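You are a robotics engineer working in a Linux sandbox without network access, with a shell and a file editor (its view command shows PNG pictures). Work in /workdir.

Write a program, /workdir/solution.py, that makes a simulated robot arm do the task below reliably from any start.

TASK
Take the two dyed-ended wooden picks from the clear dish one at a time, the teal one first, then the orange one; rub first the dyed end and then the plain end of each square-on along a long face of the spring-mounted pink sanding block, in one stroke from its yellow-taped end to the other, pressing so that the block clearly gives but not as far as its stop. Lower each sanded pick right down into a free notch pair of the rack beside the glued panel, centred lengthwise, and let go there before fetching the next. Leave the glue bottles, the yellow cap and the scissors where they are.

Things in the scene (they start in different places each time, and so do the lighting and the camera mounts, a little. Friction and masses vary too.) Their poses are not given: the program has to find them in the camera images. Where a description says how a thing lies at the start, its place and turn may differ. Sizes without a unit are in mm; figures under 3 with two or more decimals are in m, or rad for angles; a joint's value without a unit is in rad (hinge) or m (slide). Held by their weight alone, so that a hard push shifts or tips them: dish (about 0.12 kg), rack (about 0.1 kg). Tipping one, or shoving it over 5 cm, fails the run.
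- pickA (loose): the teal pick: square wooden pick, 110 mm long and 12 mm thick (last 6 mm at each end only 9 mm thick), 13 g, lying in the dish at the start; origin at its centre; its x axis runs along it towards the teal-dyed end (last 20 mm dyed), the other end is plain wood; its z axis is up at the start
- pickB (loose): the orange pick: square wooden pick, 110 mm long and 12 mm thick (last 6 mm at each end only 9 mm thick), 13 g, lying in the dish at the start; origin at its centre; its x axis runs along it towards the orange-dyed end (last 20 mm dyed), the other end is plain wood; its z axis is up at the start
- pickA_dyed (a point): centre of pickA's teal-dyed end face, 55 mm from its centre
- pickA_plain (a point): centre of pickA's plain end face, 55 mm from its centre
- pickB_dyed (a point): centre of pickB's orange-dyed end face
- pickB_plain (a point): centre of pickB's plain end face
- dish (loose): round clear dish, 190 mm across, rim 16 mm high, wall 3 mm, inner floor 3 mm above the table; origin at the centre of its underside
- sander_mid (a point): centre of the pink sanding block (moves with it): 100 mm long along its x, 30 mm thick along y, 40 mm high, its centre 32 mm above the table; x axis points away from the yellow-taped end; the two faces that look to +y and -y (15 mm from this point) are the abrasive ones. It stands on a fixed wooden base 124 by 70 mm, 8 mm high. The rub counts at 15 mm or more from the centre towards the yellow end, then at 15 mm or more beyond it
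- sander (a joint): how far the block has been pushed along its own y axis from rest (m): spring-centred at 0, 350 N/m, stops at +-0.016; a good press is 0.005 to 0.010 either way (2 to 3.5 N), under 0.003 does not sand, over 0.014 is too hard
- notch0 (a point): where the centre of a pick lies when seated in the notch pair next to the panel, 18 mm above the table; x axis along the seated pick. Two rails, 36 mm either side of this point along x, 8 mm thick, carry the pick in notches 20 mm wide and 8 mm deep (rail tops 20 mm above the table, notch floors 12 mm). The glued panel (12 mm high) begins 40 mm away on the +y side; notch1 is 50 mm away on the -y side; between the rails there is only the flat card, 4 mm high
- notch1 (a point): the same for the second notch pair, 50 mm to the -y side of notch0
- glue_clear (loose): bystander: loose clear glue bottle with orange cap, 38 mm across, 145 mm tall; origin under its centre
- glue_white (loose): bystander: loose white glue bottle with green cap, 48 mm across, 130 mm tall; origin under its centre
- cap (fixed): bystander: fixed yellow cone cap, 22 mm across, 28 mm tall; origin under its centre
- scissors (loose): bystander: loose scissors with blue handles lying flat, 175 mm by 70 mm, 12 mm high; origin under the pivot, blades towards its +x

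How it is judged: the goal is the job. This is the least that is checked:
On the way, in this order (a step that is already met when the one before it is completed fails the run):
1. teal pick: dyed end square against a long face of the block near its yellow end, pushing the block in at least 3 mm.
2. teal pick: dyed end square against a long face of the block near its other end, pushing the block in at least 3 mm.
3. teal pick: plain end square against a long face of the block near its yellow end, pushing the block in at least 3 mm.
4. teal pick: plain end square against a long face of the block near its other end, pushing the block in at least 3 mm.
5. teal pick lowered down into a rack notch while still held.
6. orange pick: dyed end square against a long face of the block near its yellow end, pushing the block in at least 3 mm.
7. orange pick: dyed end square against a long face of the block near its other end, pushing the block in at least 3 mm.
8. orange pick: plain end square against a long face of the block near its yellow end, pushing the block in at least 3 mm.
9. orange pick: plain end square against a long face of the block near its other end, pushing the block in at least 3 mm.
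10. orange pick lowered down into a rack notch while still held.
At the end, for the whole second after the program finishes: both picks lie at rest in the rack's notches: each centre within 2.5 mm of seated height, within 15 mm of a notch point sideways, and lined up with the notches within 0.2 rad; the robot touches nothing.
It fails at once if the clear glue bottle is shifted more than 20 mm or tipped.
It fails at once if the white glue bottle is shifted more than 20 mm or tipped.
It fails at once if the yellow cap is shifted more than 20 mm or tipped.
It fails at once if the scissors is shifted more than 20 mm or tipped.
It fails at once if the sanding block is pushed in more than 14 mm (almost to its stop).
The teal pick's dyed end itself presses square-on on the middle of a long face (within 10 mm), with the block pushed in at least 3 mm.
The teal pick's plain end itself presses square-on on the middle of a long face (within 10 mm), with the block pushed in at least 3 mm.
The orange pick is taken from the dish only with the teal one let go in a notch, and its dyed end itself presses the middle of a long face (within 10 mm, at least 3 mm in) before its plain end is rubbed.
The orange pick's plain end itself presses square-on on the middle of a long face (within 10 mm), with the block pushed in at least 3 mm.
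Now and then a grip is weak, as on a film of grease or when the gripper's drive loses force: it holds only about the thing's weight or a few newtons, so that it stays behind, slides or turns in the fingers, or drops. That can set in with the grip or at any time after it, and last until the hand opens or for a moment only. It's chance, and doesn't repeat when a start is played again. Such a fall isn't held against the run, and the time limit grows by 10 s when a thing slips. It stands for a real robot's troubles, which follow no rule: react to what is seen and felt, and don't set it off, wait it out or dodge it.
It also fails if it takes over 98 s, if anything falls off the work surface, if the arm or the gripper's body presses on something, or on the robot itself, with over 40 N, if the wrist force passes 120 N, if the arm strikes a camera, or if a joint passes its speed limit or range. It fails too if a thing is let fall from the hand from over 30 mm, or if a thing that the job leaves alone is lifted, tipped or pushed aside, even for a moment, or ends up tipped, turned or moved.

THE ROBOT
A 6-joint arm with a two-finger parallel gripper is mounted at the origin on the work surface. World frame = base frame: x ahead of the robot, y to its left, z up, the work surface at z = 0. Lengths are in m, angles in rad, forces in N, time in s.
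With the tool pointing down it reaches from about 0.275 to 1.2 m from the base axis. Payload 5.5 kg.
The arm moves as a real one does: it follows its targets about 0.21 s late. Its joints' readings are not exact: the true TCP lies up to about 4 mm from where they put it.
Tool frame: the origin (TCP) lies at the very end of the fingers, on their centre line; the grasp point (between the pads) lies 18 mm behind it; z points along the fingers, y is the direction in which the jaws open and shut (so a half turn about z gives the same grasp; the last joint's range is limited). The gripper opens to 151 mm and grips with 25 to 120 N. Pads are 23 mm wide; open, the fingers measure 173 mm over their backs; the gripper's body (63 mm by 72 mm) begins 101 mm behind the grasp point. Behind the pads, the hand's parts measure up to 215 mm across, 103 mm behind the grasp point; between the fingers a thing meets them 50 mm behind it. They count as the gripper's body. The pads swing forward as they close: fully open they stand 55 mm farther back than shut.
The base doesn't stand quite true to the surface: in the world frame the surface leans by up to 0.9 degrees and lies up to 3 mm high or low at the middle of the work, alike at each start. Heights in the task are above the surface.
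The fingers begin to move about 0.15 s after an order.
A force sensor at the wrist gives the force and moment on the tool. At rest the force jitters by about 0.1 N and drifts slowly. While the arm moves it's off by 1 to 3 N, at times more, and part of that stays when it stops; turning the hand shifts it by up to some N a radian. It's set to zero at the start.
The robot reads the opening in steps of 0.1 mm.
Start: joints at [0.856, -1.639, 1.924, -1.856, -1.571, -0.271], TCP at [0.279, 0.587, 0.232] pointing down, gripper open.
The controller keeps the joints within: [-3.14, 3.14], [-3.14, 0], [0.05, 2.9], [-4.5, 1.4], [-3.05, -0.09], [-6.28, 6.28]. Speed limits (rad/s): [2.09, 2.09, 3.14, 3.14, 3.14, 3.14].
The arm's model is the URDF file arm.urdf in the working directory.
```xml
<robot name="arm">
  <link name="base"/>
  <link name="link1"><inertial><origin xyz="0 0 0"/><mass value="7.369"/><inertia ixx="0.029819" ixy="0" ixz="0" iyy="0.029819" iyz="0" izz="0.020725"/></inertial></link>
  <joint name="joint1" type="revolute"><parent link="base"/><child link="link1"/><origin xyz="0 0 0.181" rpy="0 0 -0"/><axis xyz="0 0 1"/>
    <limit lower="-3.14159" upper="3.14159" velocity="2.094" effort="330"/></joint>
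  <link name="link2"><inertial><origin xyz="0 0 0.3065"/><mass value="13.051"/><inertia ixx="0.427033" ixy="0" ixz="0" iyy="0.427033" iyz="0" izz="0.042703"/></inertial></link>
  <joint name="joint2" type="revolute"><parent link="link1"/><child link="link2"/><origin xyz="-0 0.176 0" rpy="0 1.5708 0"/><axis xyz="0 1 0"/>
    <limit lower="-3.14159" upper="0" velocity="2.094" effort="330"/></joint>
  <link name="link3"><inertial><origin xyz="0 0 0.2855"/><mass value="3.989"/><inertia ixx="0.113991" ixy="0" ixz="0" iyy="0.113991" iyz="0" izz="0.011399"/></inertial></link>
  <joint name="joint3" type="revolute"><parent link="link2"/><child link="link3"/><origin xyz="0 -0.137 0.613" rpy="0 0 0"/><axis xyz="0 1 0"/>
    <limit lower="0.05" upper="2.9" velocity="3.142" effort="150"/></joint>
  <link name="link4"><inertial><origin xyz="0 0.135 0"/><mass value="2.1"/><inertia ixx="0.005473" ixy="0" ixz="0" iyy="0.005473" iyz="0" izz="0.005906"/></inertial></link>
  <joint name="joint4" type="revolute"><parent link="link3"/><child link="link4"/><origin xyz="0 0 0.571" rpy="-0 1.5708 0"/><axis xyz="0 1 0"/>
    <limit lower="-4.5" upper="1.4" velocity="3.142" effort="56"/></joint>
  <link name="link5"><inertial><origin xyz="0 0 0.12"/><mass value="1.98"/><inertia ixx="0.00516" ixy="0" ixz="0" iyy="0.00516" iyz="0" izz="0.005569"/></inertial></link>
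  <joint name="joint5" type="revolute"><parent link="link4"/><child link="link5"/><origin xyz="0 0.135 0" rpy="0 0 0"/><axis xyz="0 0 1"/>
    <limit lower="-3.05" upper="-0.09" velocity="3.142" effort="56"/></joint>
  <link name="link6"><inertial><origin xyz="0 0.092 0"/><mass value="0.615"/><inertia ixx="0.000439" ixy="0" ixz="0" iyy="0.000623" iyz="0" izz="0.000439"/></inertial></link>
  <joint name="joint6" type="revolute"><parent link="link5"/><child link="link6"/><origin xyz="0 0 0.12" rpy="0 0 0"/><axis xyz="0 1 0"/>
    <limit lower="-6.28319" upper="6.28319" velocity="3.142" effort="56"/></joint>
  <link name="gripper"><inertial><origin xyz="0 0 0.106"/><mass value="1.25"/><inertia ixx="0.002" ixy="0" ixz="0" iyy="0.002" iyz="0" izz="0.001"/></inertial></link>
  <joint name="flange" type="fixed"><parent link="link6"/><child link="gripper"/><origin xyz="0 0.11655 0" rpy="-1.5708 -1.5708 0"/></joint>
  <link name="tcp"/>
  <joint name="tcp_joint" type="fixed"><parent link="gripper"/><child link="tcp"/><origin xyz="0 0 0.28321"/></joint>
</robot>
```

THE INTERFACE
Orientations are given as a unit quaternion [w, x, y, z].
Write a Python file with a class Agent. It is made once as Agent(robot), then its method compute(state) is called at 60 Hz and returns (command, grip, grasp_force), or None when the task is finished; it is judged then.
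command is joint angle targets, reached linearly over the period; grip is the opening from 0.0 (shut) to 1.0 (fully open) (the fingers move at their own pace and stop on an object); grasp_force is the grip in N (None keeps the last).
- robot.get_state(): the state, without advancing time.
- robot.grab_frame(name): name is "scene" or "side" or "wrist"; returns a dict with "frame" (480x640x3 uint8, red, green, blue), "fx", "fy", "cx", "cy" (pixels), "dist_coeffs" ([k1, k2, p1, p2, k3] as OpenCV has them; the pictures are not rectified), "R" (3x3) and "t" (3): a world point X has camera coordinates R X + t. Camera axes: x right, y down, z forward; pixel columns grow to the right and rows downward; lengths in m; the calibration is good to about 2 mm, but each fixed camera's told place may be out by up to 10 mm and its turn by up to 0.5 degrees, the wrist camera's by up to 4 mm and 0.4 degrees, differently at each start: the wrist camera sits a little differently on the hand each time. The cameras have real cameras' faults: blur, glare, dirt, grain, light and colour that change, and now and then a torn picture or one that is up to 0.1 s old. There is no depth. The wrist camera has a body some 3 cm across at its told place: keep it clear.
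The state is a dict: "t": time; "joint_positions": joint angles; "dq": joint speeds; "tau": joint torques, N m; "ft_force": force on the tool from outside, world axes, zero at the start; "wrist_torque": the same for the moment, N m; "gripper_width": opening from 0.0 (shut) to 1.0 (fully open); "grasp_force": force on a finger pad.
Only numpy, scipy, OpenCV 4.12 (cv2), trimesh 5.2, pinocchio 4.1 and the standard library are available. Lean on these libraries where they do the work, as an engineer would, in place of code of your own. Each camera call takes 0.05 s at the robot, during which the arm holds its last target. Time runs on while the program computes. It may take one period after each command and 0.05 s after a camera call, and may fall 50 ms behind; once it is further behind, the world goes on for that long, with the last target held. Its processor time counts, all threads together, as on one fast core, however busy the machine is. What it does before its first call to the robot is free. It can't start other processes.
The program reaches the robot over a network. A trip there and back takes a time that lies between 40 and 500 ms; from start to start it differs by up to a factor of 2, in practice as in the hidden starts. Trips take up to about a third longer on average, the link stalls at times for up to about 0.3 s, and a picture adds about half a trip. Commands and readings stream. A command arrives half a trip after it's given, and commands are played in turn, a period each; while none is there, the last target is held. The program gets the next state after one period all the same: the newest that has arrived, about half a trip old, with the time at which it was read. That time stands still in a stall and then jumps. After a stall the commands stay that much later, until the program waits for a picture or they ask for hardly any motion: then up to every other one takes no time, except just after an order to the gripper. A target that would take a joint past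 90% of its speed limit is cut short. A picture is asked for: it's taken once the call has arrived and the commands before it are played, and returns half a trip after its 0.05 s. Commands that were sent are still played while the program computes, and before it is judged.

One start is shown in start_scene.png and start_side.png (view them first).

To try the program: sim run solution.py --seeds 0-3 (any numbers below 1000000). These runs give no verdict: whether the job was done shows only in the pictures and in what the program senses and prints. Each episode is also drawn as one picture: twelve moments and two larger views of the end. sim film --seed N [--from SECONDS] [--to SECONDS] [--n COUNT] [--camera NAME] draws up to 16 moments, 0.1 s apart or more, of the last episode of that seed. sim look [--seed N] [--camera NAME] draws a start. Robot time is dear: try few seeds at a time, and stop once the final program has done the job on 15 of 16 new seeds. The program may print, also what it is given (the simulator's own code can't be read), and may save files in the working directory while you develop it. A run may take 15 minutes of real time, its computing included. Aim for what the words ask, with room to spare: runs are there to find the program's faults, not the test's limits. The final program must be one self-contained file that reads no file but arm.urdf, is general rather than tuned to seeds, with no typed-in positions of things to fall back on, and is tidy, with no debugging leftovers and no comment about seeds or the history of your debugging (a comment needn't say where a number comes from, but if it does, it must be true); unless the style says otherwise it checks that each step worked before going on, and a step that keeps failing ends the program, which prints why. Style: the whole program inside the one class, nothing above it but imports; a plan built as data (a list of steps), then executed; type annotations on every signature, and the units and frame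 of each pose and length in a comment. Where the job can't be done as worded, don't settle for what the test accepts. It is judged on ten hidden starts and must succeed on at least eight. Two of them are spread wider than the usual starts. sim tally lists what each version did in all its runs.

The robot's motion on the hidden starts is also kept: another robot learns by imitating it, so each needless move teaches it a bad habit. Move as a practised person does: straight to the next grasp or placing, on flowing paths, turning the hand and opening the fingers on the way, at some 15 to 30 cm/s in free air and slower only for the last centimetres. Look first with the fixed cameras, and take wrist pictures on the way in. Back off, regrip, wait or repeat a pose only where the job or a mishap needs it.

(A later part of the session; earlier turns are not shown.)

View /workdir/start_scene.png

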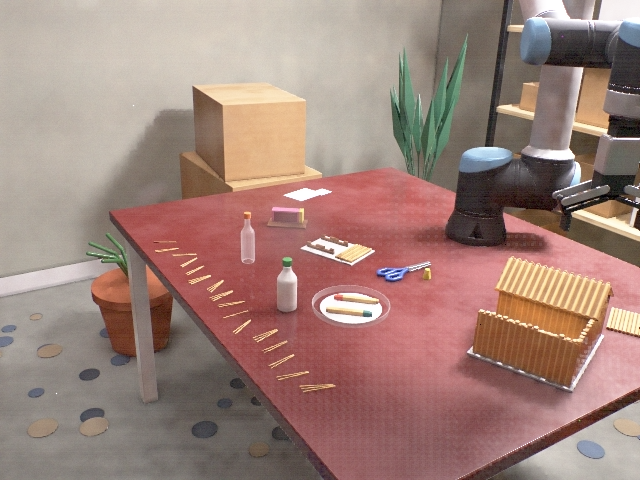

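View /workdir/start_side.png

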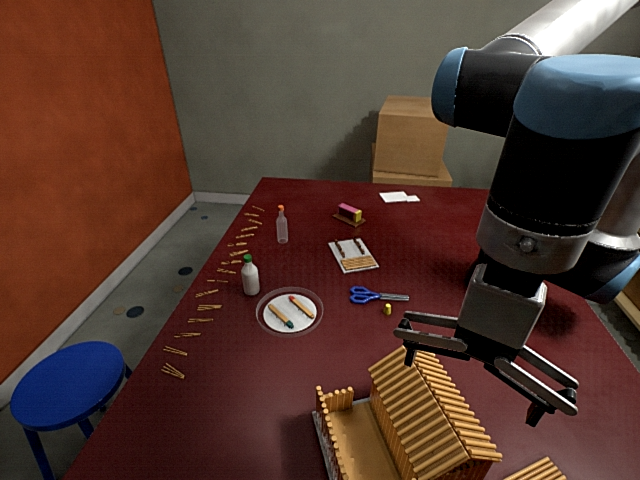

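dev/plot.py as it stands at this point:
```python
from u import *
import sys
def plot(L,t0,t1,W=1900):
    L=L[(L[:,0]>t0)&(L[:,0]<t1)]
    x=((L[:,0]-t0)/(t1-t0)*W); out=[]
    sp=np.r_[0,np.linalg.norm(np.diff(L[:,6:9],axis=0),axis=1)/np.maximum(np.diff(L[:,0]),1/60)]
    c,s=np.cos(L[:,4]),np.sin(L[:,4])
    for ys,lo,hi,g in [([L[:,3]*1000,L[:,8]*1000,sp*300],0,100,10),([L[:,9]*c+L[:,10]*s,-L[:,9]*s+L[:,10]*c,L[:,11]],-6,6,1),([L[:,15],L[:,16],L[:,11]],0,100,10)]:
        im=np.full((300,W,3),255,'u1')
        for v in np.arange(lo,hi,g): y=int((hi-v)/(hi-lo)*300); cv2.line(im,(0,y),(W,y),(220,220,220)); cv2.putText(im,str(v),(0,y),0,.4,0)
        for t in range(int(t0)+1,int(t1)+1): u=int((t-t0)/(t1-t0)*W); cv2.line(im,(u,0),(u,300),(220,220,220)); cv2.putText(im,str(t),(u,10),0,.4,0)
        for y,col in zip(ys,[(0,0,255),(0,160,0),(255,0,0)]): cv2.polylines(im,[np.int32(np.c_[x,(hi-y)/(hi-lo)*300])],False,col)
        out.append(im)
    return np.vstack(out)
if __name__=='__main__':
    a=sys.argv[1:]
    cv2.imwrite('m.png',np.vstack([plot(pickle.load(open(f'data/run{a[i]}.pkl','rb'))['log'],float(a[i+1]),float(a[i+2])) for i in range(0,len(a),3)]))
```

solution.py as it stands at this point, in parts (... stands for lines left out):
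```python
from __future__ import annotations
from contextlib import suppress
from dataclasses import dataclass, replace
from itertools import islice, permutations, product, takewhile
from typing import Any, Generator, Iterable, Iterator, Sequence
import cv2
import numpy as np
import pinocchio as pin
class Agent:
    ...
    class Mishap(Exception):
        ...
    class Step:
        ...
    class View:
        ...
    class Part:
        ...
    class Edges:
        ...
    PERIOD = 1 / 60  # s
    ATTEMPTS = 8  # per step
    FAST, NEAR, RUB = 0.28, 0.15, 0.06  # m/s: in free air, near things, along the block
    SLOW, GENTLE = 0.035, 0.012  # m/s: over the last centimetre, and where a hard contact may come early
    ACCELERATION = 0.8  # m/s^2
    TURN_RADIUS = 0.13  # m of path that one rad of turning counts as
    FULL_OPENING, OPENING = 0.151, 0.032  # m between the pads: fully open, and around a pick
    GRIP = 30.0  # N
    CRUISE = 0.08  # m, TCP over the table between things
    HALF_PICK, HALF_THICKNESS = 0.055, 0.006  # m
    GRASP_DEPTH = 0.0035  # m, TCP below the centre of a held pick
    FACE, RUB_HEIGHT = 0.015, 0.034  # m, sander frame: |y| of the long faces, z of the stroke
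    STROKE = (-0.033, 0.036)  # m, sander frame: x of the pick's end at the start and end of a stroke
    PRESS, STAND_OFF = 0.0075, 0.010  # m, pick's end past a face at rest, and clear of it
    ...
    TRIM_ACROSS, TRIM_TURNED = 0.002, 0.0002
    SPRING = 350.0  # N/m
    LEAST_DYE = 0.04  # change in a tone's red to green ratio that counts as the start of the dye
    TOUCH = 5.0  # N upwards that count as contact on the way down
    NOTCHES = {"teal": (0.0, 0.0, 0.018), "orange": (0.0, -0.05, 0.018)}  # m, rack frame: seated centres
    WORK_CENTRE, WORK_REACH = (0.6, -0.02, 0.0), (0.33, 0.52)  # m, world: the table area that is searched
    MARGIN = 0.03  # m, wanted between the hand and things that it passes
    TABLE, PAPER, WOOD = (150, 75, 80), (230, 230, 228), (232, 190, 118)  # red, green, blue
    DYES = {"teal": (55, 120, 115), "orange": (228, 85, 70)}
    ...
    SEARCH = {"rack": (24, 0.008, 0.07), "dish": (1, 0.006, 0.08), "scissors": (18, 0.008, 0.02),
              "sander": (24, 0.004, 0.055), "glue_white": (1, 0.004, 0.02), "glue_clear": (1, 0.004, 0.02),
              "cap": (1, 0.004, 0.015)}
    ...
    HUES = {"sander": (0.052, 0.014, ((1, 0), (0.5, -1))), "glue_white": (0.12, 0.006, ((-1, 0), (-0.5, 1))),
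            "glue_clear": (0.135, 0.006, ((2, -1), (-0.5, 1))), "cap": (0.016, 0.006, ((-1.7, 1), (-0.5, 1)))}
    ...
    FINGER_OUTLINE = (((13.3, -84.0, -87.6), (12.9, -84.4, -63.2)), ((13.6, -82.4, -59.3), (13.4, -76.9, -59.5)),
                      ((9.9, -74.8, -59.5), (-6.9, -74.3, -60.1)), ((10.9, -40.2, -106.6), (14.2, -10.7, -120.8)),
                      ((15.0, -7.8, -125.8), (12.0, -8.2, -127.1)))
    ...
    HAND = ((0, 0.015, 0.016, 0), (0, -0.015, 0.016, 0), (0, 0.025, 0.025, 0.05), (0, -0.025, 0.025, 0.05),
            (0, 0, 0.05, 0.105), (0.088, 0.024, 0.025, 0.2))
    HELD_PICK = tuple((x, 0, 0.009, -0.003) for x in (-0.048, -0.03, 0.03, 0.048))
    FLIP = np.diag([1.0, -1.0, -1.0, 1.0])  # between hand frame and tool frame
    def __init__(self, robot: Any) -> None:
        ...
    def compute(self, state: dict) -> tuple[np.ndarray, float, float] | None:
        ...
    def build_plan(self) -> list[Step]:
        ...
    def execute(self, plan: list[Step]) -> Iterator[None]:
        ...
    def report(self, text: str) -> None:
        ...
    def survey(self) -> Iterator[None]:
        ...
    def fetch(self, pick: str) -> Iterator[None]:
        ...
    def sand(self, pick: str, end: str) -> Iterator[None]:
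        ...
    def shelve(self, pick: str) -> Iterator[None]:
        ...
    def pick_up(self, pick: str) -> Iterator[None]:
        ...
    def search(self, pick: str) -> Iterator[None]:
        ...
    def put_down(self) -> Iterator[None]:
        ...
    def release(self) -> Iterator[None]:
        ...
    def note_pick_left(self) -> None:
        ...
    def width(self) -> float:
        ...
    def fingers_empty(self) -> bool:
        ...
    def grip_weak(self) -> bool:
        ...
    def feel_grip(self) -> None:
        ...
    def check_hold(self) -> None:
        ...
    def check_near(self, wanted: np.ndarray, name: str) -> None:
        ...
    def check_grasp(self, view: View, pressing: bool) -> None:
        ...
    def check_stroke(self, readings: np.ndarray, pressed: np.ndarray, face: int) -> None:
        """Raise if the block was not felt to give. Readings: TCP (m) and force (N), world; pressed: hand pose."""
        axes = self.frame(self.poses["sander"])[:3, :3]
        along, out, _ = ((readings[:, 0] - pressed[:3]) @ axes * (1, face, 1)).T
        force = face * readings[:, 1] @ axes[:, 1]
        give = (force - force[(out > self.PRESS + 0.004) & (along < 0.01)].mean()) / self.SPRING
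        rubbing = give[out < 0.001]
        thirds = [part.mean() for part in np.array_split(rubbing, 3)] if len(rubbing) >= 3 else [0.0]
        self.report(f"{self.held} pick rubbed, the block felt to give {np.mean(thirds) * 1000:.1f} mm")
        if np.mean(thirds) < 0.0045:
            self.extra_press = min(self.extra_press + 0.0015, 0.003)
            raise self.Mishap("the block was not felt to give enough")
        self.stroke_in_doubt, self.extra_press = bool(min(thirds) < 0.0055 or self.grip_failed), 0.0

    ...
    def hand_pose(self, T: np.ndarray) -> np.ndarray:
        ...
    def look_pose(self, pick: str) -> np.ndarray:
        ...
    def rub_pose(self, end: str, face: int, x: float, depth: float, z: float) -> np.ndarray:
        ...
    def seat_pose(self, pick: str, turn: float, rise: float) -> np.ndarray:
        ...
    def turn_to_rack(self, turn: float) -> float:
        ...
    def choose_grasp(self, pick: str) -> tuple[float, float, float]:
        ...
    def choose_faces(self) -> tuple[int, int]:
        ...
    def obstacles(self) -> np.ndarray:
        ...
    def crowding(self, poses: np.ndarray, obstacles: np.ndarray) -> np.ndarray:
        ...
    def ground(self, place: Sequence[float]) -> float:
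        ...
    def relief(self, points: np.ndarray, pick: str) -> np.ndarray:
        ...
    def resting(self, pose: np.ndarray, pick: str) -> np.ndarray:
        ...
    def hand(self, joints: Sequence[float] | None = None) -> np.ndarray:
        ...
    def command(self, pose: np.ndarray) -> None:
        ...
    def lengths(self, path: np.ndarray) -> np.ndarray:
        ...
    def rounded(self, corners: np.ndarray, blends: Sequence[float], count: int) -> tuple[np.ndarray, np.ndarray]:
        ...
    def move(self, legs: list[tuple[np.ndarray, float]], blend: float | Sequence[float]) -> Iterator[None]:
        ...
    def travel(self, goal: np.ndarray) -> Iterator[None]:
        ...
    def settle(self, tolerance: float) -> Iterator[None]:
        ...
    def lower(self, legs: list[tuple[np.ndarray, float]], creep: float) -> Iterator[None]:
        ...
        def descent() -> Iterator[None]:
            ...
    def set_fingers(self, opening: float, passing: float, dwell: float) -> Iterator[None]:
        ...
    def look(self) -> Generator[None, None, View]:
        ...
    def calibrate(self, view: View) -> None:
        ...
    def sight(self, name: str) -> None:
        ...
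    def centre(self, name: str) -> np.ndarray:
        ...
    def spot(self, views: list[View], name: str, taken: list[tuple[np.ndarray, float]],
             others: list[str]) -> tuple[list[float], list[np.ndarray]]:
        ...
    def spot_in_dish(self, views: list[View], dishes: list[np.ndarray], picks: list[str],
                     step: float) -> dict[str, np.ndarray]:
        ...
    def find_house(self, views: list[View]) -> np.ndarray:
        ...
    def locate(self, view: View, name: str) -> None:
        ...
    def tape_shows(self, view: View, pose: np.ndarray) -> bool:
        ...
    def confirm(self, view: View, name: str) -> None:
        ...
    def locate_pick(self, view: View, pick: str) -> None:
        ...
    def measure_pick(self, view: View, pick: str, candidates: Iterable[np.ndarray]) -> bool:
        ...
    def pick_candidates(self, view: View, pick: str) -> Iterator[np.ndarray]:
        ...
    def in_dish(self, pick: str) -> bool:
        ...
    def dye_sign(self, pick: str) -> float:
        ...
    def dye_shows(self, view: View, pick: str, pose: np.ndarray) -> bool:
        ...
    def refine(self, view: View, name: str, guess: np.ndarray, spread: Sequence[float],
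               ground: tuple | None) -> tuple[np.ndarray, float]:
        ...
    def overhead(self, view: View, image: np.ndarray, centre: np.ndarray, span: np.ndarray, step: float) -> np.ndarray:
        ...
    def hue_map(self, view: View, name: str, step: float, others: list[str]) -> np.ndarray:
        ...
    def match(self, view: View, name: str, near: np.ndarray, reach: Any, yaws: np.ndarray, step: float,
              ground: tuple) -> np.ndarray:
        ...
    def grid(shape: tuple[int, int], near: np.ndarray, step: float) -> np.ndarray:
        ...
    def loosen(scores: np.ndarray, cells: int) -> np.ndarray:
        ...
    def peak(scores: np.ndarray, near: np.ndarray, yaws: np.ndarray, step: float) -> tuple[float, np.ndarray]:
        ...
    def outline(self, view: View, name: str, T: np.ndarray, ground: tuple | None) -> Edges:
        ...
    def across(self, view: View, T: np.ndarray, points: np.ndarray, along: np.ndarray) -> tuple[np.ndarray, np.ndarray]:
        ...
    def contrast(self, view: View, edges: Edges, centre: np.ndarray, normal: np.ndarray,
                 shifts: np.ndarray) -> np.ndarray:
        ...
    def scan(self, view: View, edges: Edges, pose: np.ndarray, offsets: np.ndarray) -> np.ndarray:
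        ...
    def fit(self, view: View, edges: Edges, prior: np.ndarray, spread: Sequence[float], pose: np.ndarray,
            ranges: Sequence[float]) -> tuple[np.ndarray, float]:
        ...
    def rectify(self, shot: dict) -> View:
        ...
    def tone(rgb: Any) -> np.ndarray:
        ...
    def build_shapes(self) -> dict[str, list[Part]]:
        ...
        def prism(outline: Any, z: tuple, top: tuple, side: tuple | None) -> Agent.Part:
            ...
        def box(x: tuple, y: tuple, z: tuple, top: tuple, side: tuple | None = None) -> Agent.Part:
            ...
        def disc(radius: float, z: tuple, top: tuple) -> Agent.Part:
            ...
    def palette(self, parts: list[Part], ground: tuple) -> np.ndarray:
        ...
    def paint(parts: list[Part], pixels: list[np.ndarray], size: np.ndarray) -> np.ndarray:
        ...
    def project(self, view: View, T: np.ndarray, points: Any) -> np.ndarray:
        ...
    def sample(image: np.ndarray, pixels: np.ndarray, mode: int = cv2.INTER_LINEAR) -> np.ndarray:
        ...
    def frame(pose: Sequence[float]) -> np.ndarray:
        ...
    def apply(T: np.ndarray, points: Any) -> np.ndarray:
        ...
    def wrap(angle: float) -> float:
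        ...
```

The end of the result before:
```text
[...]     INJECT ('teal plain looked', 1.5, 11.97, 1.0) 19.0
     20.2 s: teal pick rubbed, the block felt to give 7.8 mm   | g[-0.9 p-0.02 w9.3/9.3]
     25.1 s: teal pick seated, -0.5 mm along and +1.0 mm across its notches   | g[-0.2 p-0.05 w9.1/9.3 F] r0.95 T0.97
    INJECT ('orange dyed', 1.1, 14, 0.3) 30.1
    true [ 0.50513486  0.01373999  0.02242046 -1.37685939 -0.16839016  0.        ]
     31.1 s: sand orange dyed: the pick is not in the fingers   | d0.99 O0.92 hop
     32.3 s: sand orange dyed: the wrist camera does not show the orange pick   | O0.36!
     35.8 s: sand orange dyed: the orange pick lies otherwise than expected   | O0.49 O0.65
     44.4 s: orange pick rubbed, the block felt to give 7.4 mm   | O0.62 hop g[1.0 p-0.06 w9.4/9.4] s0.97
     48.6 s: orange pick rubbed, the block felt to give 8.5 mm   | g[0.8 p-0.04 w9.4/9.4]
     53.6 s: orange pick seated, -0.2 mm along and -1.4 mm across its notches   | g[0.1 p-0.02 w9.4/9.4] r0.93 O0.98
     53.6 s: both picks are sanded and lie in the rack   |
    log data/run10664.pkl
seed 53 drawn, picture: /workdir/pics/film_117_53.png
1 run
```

```bash
cd /workdir && python dev/plot.py 10664 8 21; python -c "
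import pickle,numpy as np
np.set_printoptions(precision=4,suppress=True)
D=pickle.load(open('data/run10664.pkl','rb'))
for i,p in enumerate(D['pics'][3:]): print(i+3,round(p['st']['t'],1),p['target'],p['poses'].get('sander'),p['grasp'])
print(D['poses']['sander'])"
```

View /workdir/m.png

```text
3 4.5 [0.5959 0.1982 0.084  2.7925 0.    ] [ 0.4642 -0.2168  0.      5.9206  0.      0.    ] [0. 0. 0.]
4 9.4 [ 0.405  -0.2799  0.0715  1.2082 -0.    ] [ 0.4642 -0.2168  0.      5.9206  0.      0.    ] [ 0.     -0.      0.0035]
5 13.4 [ 0.3896 -0.3115  0.0712  1.2548 -0.0052] [ 0.4458 -0.2466  0.0002  5.9672 -0.0028  0.0052] [-0.0012 -0.      0.0035]
6 17.5 [ 0.4393 -0.1598  0.072   1.2544 -0.0066] [ 0.4458 -0.2469  0.0001  5.9668 -0.0032  0.0066] [-0.0012 -0.      0.0035]
7 21.8 [ 0.5392 -0.0322  0.0645  0.2618 -0.    ] [ 0.4458 -0.2469  0.0001  5.9668 -0.0032  0.0066] [-0.0009 -0.      0.0035]
8 25.1 [ 0.532  -0.0366  0.0751  0.2334 -0.0011] [ 0.4458 -0.2469  0.0001  5.9668 -0.0032  0.0066] [-0.0002 -0.      0.0035]
9 27.2 [ 0.5716  0.2705  0.0858 -0.679  -0.    ] [ 0.4458 -0.2469  0.0001  5.9668 -0.0032  0.0066] [-0.0002 -0.      0.0035]
10 32.3 [ 0.4703 -0.0417  0.0974 -1.3769  0.    ] [ 0.4458 -0.2469  0.0001  5.9668 -0.0032  0.0066] [ 0.     -0.      0.0035]
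11 33.9 [ 0.4616  0.0024  0.1606 -1.3769  0.    ] [ 0.4458 -0.2469  0.0001  5.9668 -0.0032  0.0066] [ 0.     -0.      0.0035]
12 35.8 [0.4964 0.0353 0.0906 0.3251 0.    ] [ 0.4458 -0.2469  0.0001  5.9668 -0.0032  0.0066] [ 0.     -0.      0.0035]
13 37.3 [ 0.5067  0.0956  0.0876 -0.5713  0.    ] [ 0.4458 -0.2469  0.0001  5.9668 -0.0032  0.0066] [ 0.     -0.      0.0035]
14 41.8 [ 0.439  -0.161   0.0727 -1.8872  0.0066] [ 0.4458 -0.2469  0.0001  5.9668 -0.0032  0.0066] [0.     0.     0.0028]
15 46.0 [ 0.39   -0.3141  0.0716 -1.8882 -0.0023] [ 0.4461 -0.2495 -0.0008  5.9658 -0.0019 -0.0023] [0.001  0.     0.0028]
16 50.9 [ 0.5442 -0.085   0.0657 -2.9082  0.0011] [ 0.4461 -0.2495 -0.0008  5.9658 -0.0019 -0.0023] [0.0008 0.     0.0028]
17 53.6 [ 0.5424 -0.087   0.0757 -2.9107  0.0003] [ 0.4461 -0.2495 -0.0008  5.9658 -0.0019 -0.0023] [0.0001 0.     0.0028]
[ 0.4461 -0.2495 -0.0008  5.9658 -0.0019 -0.0023]
```

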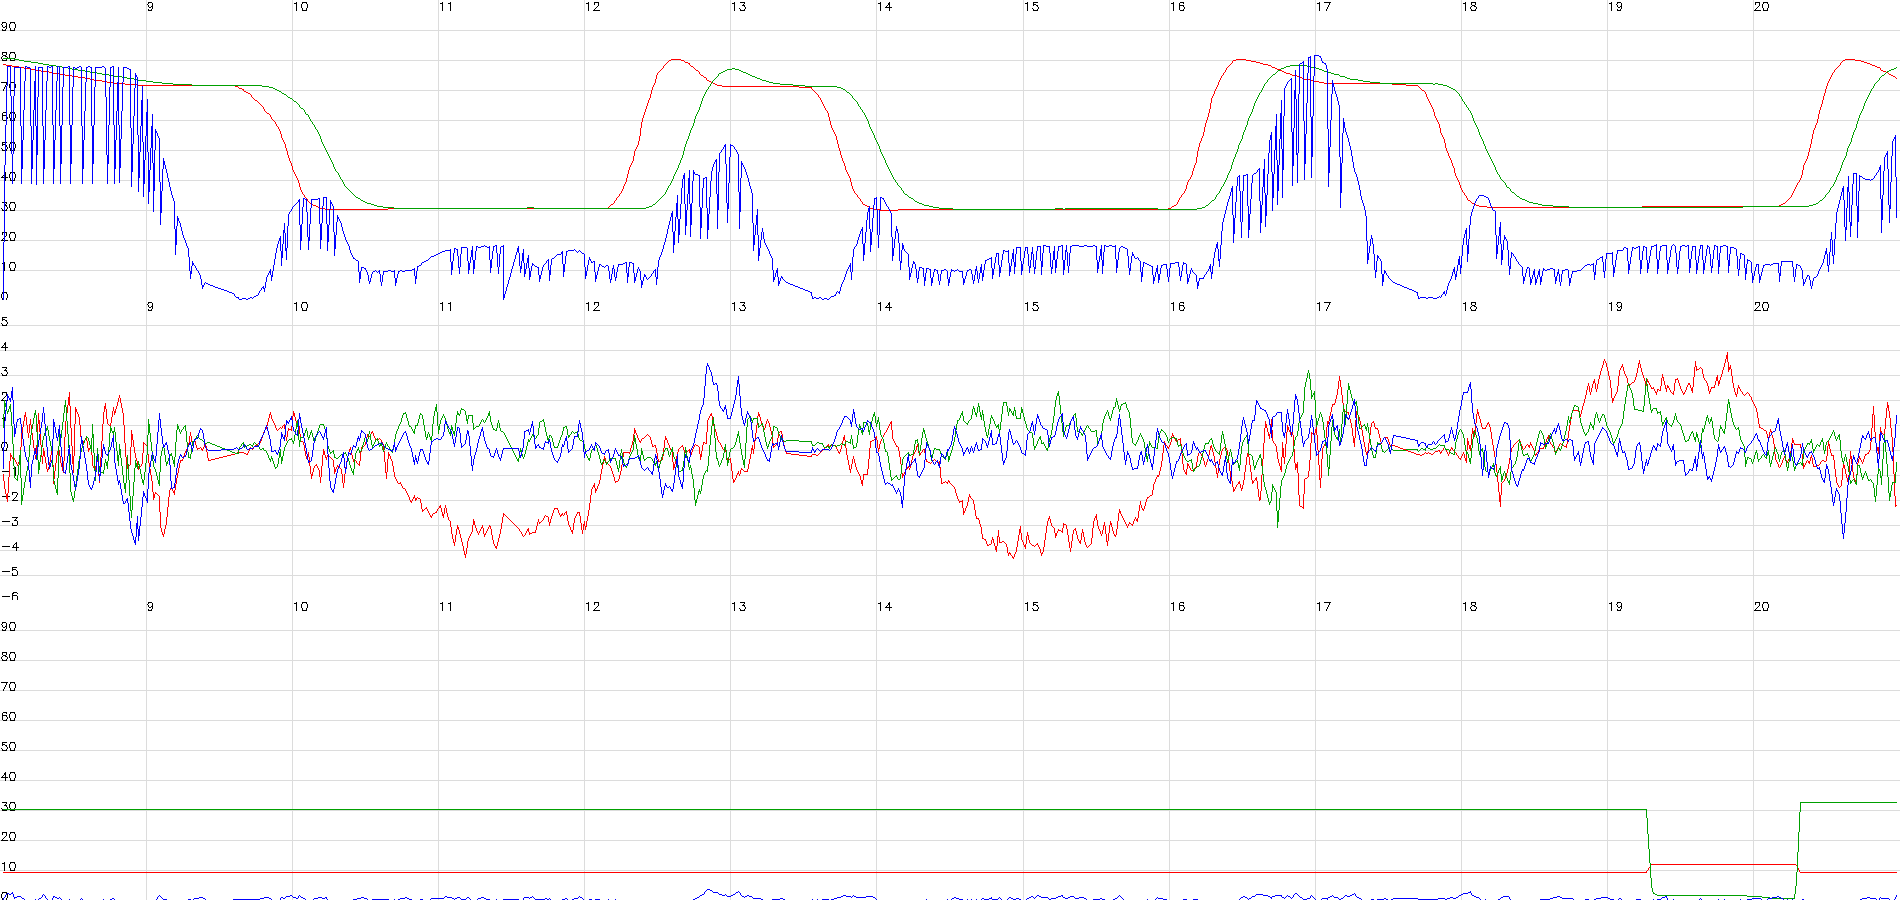

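```bash
cd /workdir && python - <<'E'
s=open('solution.py').read()
def r(a,b):
    global s
    assert s.count(a)==1,a
    s=s.replace(a,b)
r("along, out, _ = ((readings","along, out, up = ((readings")
r("rubbing = give[out < 0.001]","rubbing = give[(out < 0.001) & (up < 0.005)]")
open('solution.py','w').write(s)
E
md5sum solution.py; sim run solution.py --seeds 200-203 | grep -v printed | sed 's/pick rubbed, the block felt to give/rub/' | cut -c1-170
```

```text
4a236dc297ca7f527ab4bf0f0a660c63  solution.py
seed 200: ran (42.53 s, 1.57 s of it while the program computed)
  peaks (forces smoothed over 0.04 s; joint_speed as a share of its limit): {'wrist_N': 12.08, 'joint_speed': 0.51}
     11.2 s: teal rub 6.9 mm
     15.4 s: teal rub 7.5 mm
     20.6 s: teal pick seated, +1.2 mm along and -0.9 mm across its notches
     31.3 s: orange rub 6.7 mm
     35.5 s: orange rub 7.2 mm
     41.0 s: orange pick seated, +0.6 mm along and -1.0 mm across its notches
     41.0 s: both picks are sanded and lie in the rack
seed 201: ran (46.21 s, 1.57 s of it while the program computed)
  peaks (forces smoothed over 0.04 s; joint_speed as a share of its limit): {'wrist_N': 11.8, 'joint_speed': 0.68}
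     13.4 s: teal rub 6.4 mm
     18.6 s: teal rub 7.0 mm
     24.2 s: teal pick seated, +0.2 mm along and -0.1 mm across its notches
     34.3 s: orange rub 10.4 mm
     39.3 s: orange rub 7.7 mm
     44.7 s: orange pick seated, +0.2 mm along and -0.2 mm across its notches
     44.7 s: both picks are sanded and lie in the rack
seed 202: ran (54.99 s, 1.57 s of it while the program computed)
  peaks (forces smoothed over 0.04 s; joint_speed as a share of its limit): {'wrist_N': 36.31, 'joint_speed': 0.68}
     13.3 s: teal rub 7.7 mm
     18.3 s: teal rub 7.4 mm
     23.4 s: teal pick seated, +0.4 mm along and -0.6 mm across its notches
     31.9 s: sand orange dyed: the grip has given way
     42.2 s: orange rub 7.1 mm
     47.2 s: orange rub 7.5 mm
     53.5 s: orange pick seated, -0.4 mm along and -0.4 mm across its notches
     53.5 s: both picks are sanded and lie in the rack
seed 203: ran (46.77 s, 1.57 s of it while the program computed)
  peaks (forces smoothed over 0.04 s; joint_speed as a share of its limit): {'wrist_N': 11.07, 'joint_speed': 0.3}
     14.9 s: teal rub 7.6 mm
     19.1 s: teal rub 7.0 mm
     24.3 s: teal pick seated, +0.6 mm along and +0.7 mm across its notches
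     35.5 s: orange rub 6.2 mm
     39.7 s: orange rub 8.3 mm
     45.3 s: orange pick seated, +0.7 mm along and +0.6 mm across its notches
     45.3 s: both picks are sanded and lie in the rack
seed 200 drawn, picture: /workdir/pics/film_121_200.png
seed 201 drawn, picture: /workdir/pics/film_121_201.png
seed 202 drawn, picture: /workdir/pics/film_121_202.png
seed 203 drawn, picture: /workdir/pics/film_121_203.png
4 run
```

```bash
cd /workdir && sim run solution.py --seeds 204-209 | grep -v -e printed -e drawn | sed 's/pick rubbed, the block felt to give/rub/; s/peaks.*limit)//' | cut -c1-170; sim tally | tail -2
```

```text
seed 204: ran (42.93 s, 1.64 s of it while the program computed)
  : {'wrist_N': 10.65, 'joint_speed': 0.38}
     13.1 s: teal rub 7.8 mm
     17.2 s: teal rub 7.9 mm
     22.6 s: teal pick seated, +0.7 mm along and -0.6 mm across its notches
     32.0 s: orange rub 7.3 mm
     36.3 s: orange rub 6.6 mm
     41.4 s: orange pick seated, +0.8 mm along and -0.7 mm across its notches
     41.4 s: both picks are sanded and lie in the rack
seed 205: ran (45.19 s, 1.65 s of it while the program computed)
  : {'wrist_N': 11.64, 'joint_speed': 0.53}
     11.9 s: teal rub 7.1 mm
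     16.2 s: teal rub 7.7 mm
     22.8 s: teal pick seated, +0.5 mm along and +0.3 mm across its notches
     32.5 s: orange rub 8.2 mm
     36.8 s: orange rub 8.4 mm
     43.7 s: orange pick seated, +0.0 mm along and +0.4 mm across its notches
     43.7 s: both picks are sanded and lie in the rack
seed 206: ran (43.55 s, 1.64 s of it while the program computed)
  : {'wrist_N': 11.25, 'joint_speed': 0.69}
     12.1 s: teal rub 6.7 mm
     17.0 s: teal rub 8.6 mm
     22.1 s: teal pick seated, +0.7 mm along and -0.6 mm across its notches
     32.2 s: orange rub 7.0 mm
     37.1 s: orange rub 6.2 mm
     42.1 s: orange pick seated, +0.8 mm along and -0.8 mm across its notches
     42.1 s: both picks are sanded and lie in the rack
seed 207: ran (43.74 s, 1.62 s of it while the program computed)
  : {'wrist_N': 10.77, 'joint_speed': 0.67}
     10.5 s: teal rub 6.7 mm
     15.5 s: teal rub 8.8 mm
     21.2 s: teal pick seated, +0.7 mm along and +0.3 mm across its notches
     31.0 s: orange rub 9.4 mm
     36.1 s: orange rub 8.6 mm
     42.2 s: orange pick seated, -0.2 mm along and +0.2 mm across its notches
     42.2 s: both picks are sanded and lie in the rack
seed 208: ran (43.05 s, 1.59 s of it while the program computed)
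  : {'wrist_N': 14.32, 'joint_speed': 0.66}
     12.2 s: teal rub 7.1 mm
     17.3 s: teal rub 7.5 mm
     21.9 s: teal pick seated, -0.1 mm along and +0.3 mm across its notches
     31.7 s: orange rub 7.4 mm
     36.8 s: orange rub 8.2 mm
     41.6 s: orange pick seated, -0.3 mm along and +0.2 mm across its notches
     41.6 s: both picks are sanded and lie in the rack
seed 209: ran (42.89 s, 1.63 s of it while the program computed)
  : {'wrist_N': 10.97, 'joint_speed': 0.45}
     11.3 s: teal rub 6.4 mm
     15.6 s: teal rub 8.4 mm
     21.3 s: teal pick seated, +0.2 mm along and +0.3 mm across its notches
     30.9 s: orange rub 8.5 mm
     35.2 s: orange rub 8.9 mm
     41.3 s: orange pick seated, +0.5 mm along and -0.9 mm across its notches
     41.3 s: both picks are sanded and lie in the rack
6 run
version 14, dev/inj_x.py: 1 runs, on seeds 53; peak wrist force 12 N, highest fall 44 mm, largest shift of a thing to be left alone 0 mm
version 15, solution.py as it stands: 10 runs, on seeds 200-209; peak wrist force 36 N, highest fall 0 mm, largest shift of a thing to be left alone 0 mm
```

```bash
cd /workdir && sim run solution.py --seeds 210-215 | grep -v -e printed -e drawn | sed 's/pick rubbed, the block felt to give/rub/; s/peaks.*limit)//' | cut -c1-170; sim tally | tail -1
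python - <<'E'
import cv2,glob,numpy as np
ims=[]
for s in range(200,216):
    f=sorted(glob.glob(f'pics/film_*_{s}.png'))[-1]; im=cv2.imread(f)[675:,:600]; im=cv2.resize(im,(480,360),interpolation=cv2.INTER_AREA); cv2.putText(im,str(s),(400,20),0,.7,(0,255,255),2); ims.append(im)
cv2.imwrite('m.png',np.vstack([np.hstack(ims[i:i+4]) for i in range(0,16,4)]))
E
```

View /workdir/m.png

```text
seed 210: ran (62.86 s, 1.76 s of it while the program computed)
  : {'wrist_N': 11.11, 'joint_speed': 0.69}
      8.1 s: sand teal dyed: the pick is not in the fingers
     15.8 s: teal rub 7.2 mm
     18.2 s: sand teal plain: the pick has moved in the fingers
     29.8 s: teal rub 7.9 mm
     35.1 s: teal rub 7.9 mm
     40.9 s: teal pick seated, +0.7 mm along and +0.6 mm across its notches
     50.4 s: orange rub 9.7 mm
     55.4 s: orange rub 7.7 mm
     61.3 s: orange pick seated, +0.6 mm along and +0.6 mm across its notches
     61.3 s: both picks are sanded and lie in the rack
seed 211: ran (45.74 s, 1.71 s of it while the program computed)
  : {'wrist_N': 20.54, 'joint_speed': 0.37}
      7.3 s: sand teal dyed: the pick is not in the fingers
     15.6 s: teal rub 6.4 mm
     19.8 s: teal rub 7.2 mm
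     25.4 s: teal pick seated, +0.6 mm along and -0.8 mm across its notches
     34.2 s: orange rub 7.7 mm
     38.5 s: orange rub 7.1 mm
     44.3 s: orange pick seated, +0.8 mm along and -0.8 mm across its notches
     44.3 s: both picks are sanded and lie in the rack
seed 212: ran (44.48 s, 1.62 s of it while the program computed)
  : {'wrist_N': 12.13, 'joint_speed': 0.62}
     12.8 s: teal rub 4.8 mm
     17.1 s: teal rub 8.8 mm
     22.3 s: teal pick seated, +1.2 mm along and -1.0 mm across its notches
     33.1 s: orange rub 7.3 mm
     37.3 s: orange rub 7.1 mm
     43.0 s: orange pick seated, +1.1 mm along and -1.0 mm across its notches
     43.0 s: both picks are sanded and lie in the rack
seed 213: ran (41.01 s, 1.62 s of it while the program computed)
  : {'wrist_N': 11.61, 'joint_speed': 0.61}
     11.2 s: teal rub 8.4 mm
     15.4 s: teal rub 7.8 mm
     20.4 s: teal pick seated, +0.2 mm along and +0.2 mm across its notches
     30.0 s: orange rub 8.4 mm
     34.2 s: orange rub 6.2 mm
     39.5 s: orange pick seated, +0.0 mm along and +0.2 mm across its notches
     39.5 s: both picks are sanded and lie in the rack
seed 214: ran (50.98 s, 1.8 s of it while the program computed)
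  : {'wrist_N': 11.68, 'joint_speed': 0.69}
     12.5 s: teal rub 7.5 mm
     17.5 s: teal rub 7.2 mm
     23.9 s: teal pick seated, +0.0 mm along and -0.1 mm across its notches
     28.9 s: sand orange dyed: the pick is not in the fingers
     37.0 s: orange rub 6.2 mm
     42.1 s: orange rub 5.0 mm
     49.4 s: orange pick seated, +0.3 mm along and -0.3 mm across its notches
     49.4 s: both picks are sanded and lie in the rack
seed 215: ran (42.33 s, 1.53 s of it while the program computed)
  : {'wrist_N': 11.67, 'joint_speed': 0.46}
     12.2 s: teal rub 6.7 mm
     16.7 s: teal rub 8.5 mm
     21.5 s: teal pick seated, -0.9 mm along and +0.6 mm across its notches
     31.1 s: orange rub 8.3 mm
     35.6 s: orange rub 7.2 mm
     40.8 s: orange pick seated, +0.7 mm along and -0.7 mm across its notches
     40.8 s: both picks are sanded and lie in the rack
6 run
version 15, solution.py as it stands: 16 runs, on seeds 200-215; peak wrist force 36 N, highest fall 0 mm, largest shift of a thing to be left alone 0 mm
```

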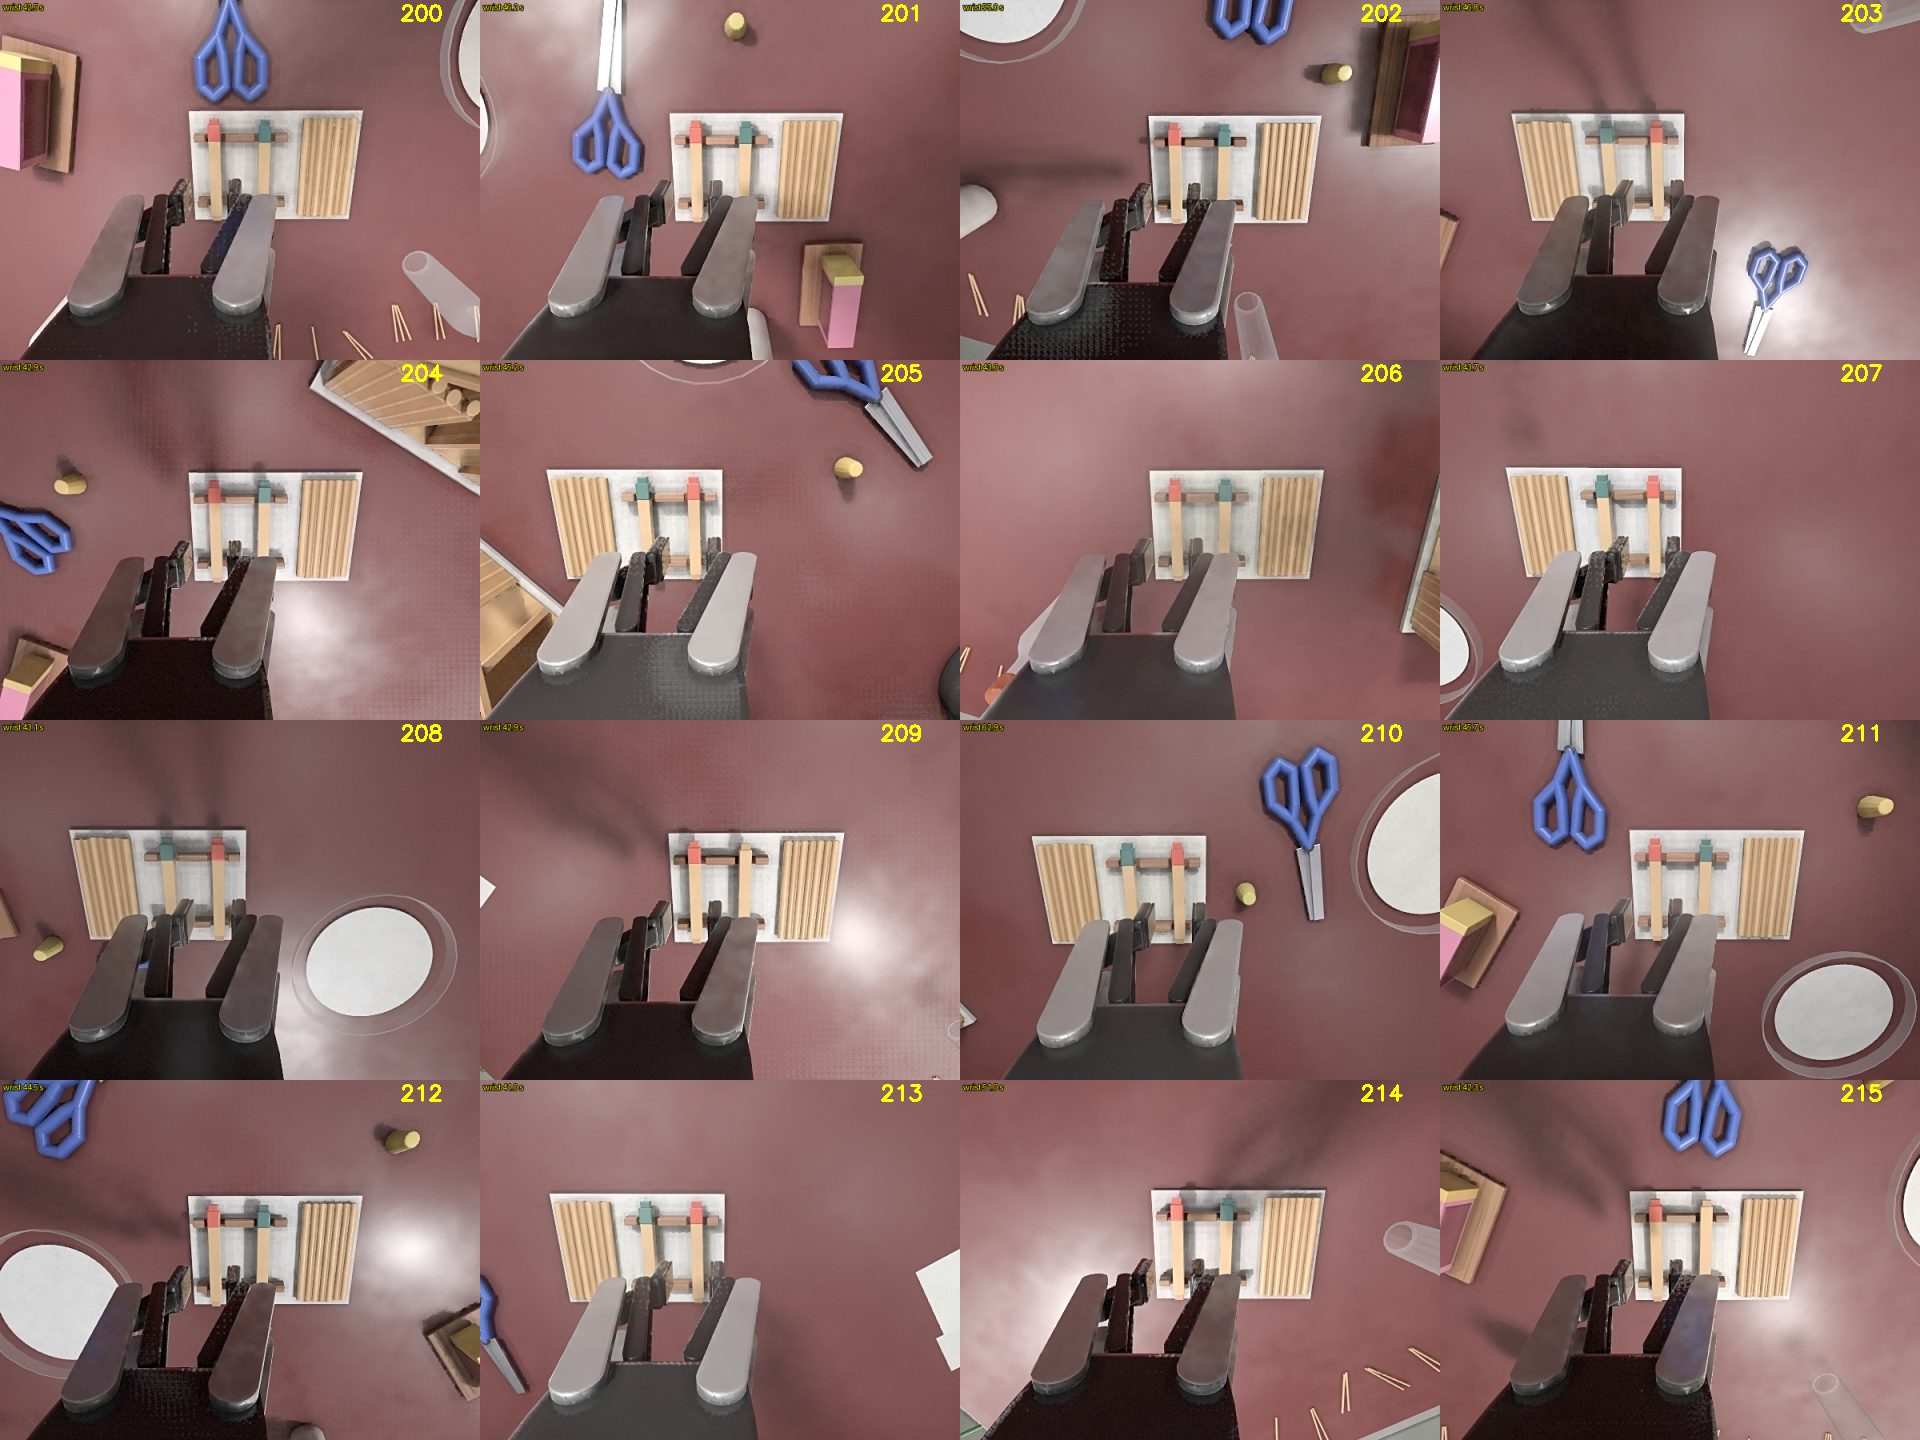

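```bash
cd /workdir && md5sum solution.py; python - <<'E'
import ast,re
s=open('solution.py').read(); t=ast.parse(s)
print([type(n).__name__ for n in t.body])
for n in ast.walk(t):
    if isinstance(n,ast.FunctionDef):
        if n.returns is None or any(a.annotation is None and a.arg!='self' for a in n.args.args): print('unannotated',n.name)
        if len(re.findall(r'\b'+n.name+r'\b',s))<2: print('unused',n.name)
    if isinstance(n,(ast.Import,ast.ImportFrom)):
        for a in n.names:
            if len(re.findall(r'\b'+(a.asname or a.name)+r'\b',s))<2: print('unused import',a.name)
print([c for c in set(re.findall(r'\b[A-Z_]{3,}\b',s)) if len(re.findall(r'\b'+c+r'\b',s))<2])
E
grep -n -i -e seed -e debug -e 'open(' solution.py
```

```text
4a236dc297ca7f527ab4bf0f0a660c63  solution.py
['ImportFrom', 'ImportFrom', 'ImportFrom', 'ImportFrom', 'ImportFrom', 'Import', 'Import', 'Import', 'ClassDef']
unused import annotations
unused __init__
unused compute
['WARP_INVERSE_MAP', 'MORPH_OPEN', 'BORDER_CONSTANT', 'MORPH_ELLIPSE', 'INTER_AREA']
```

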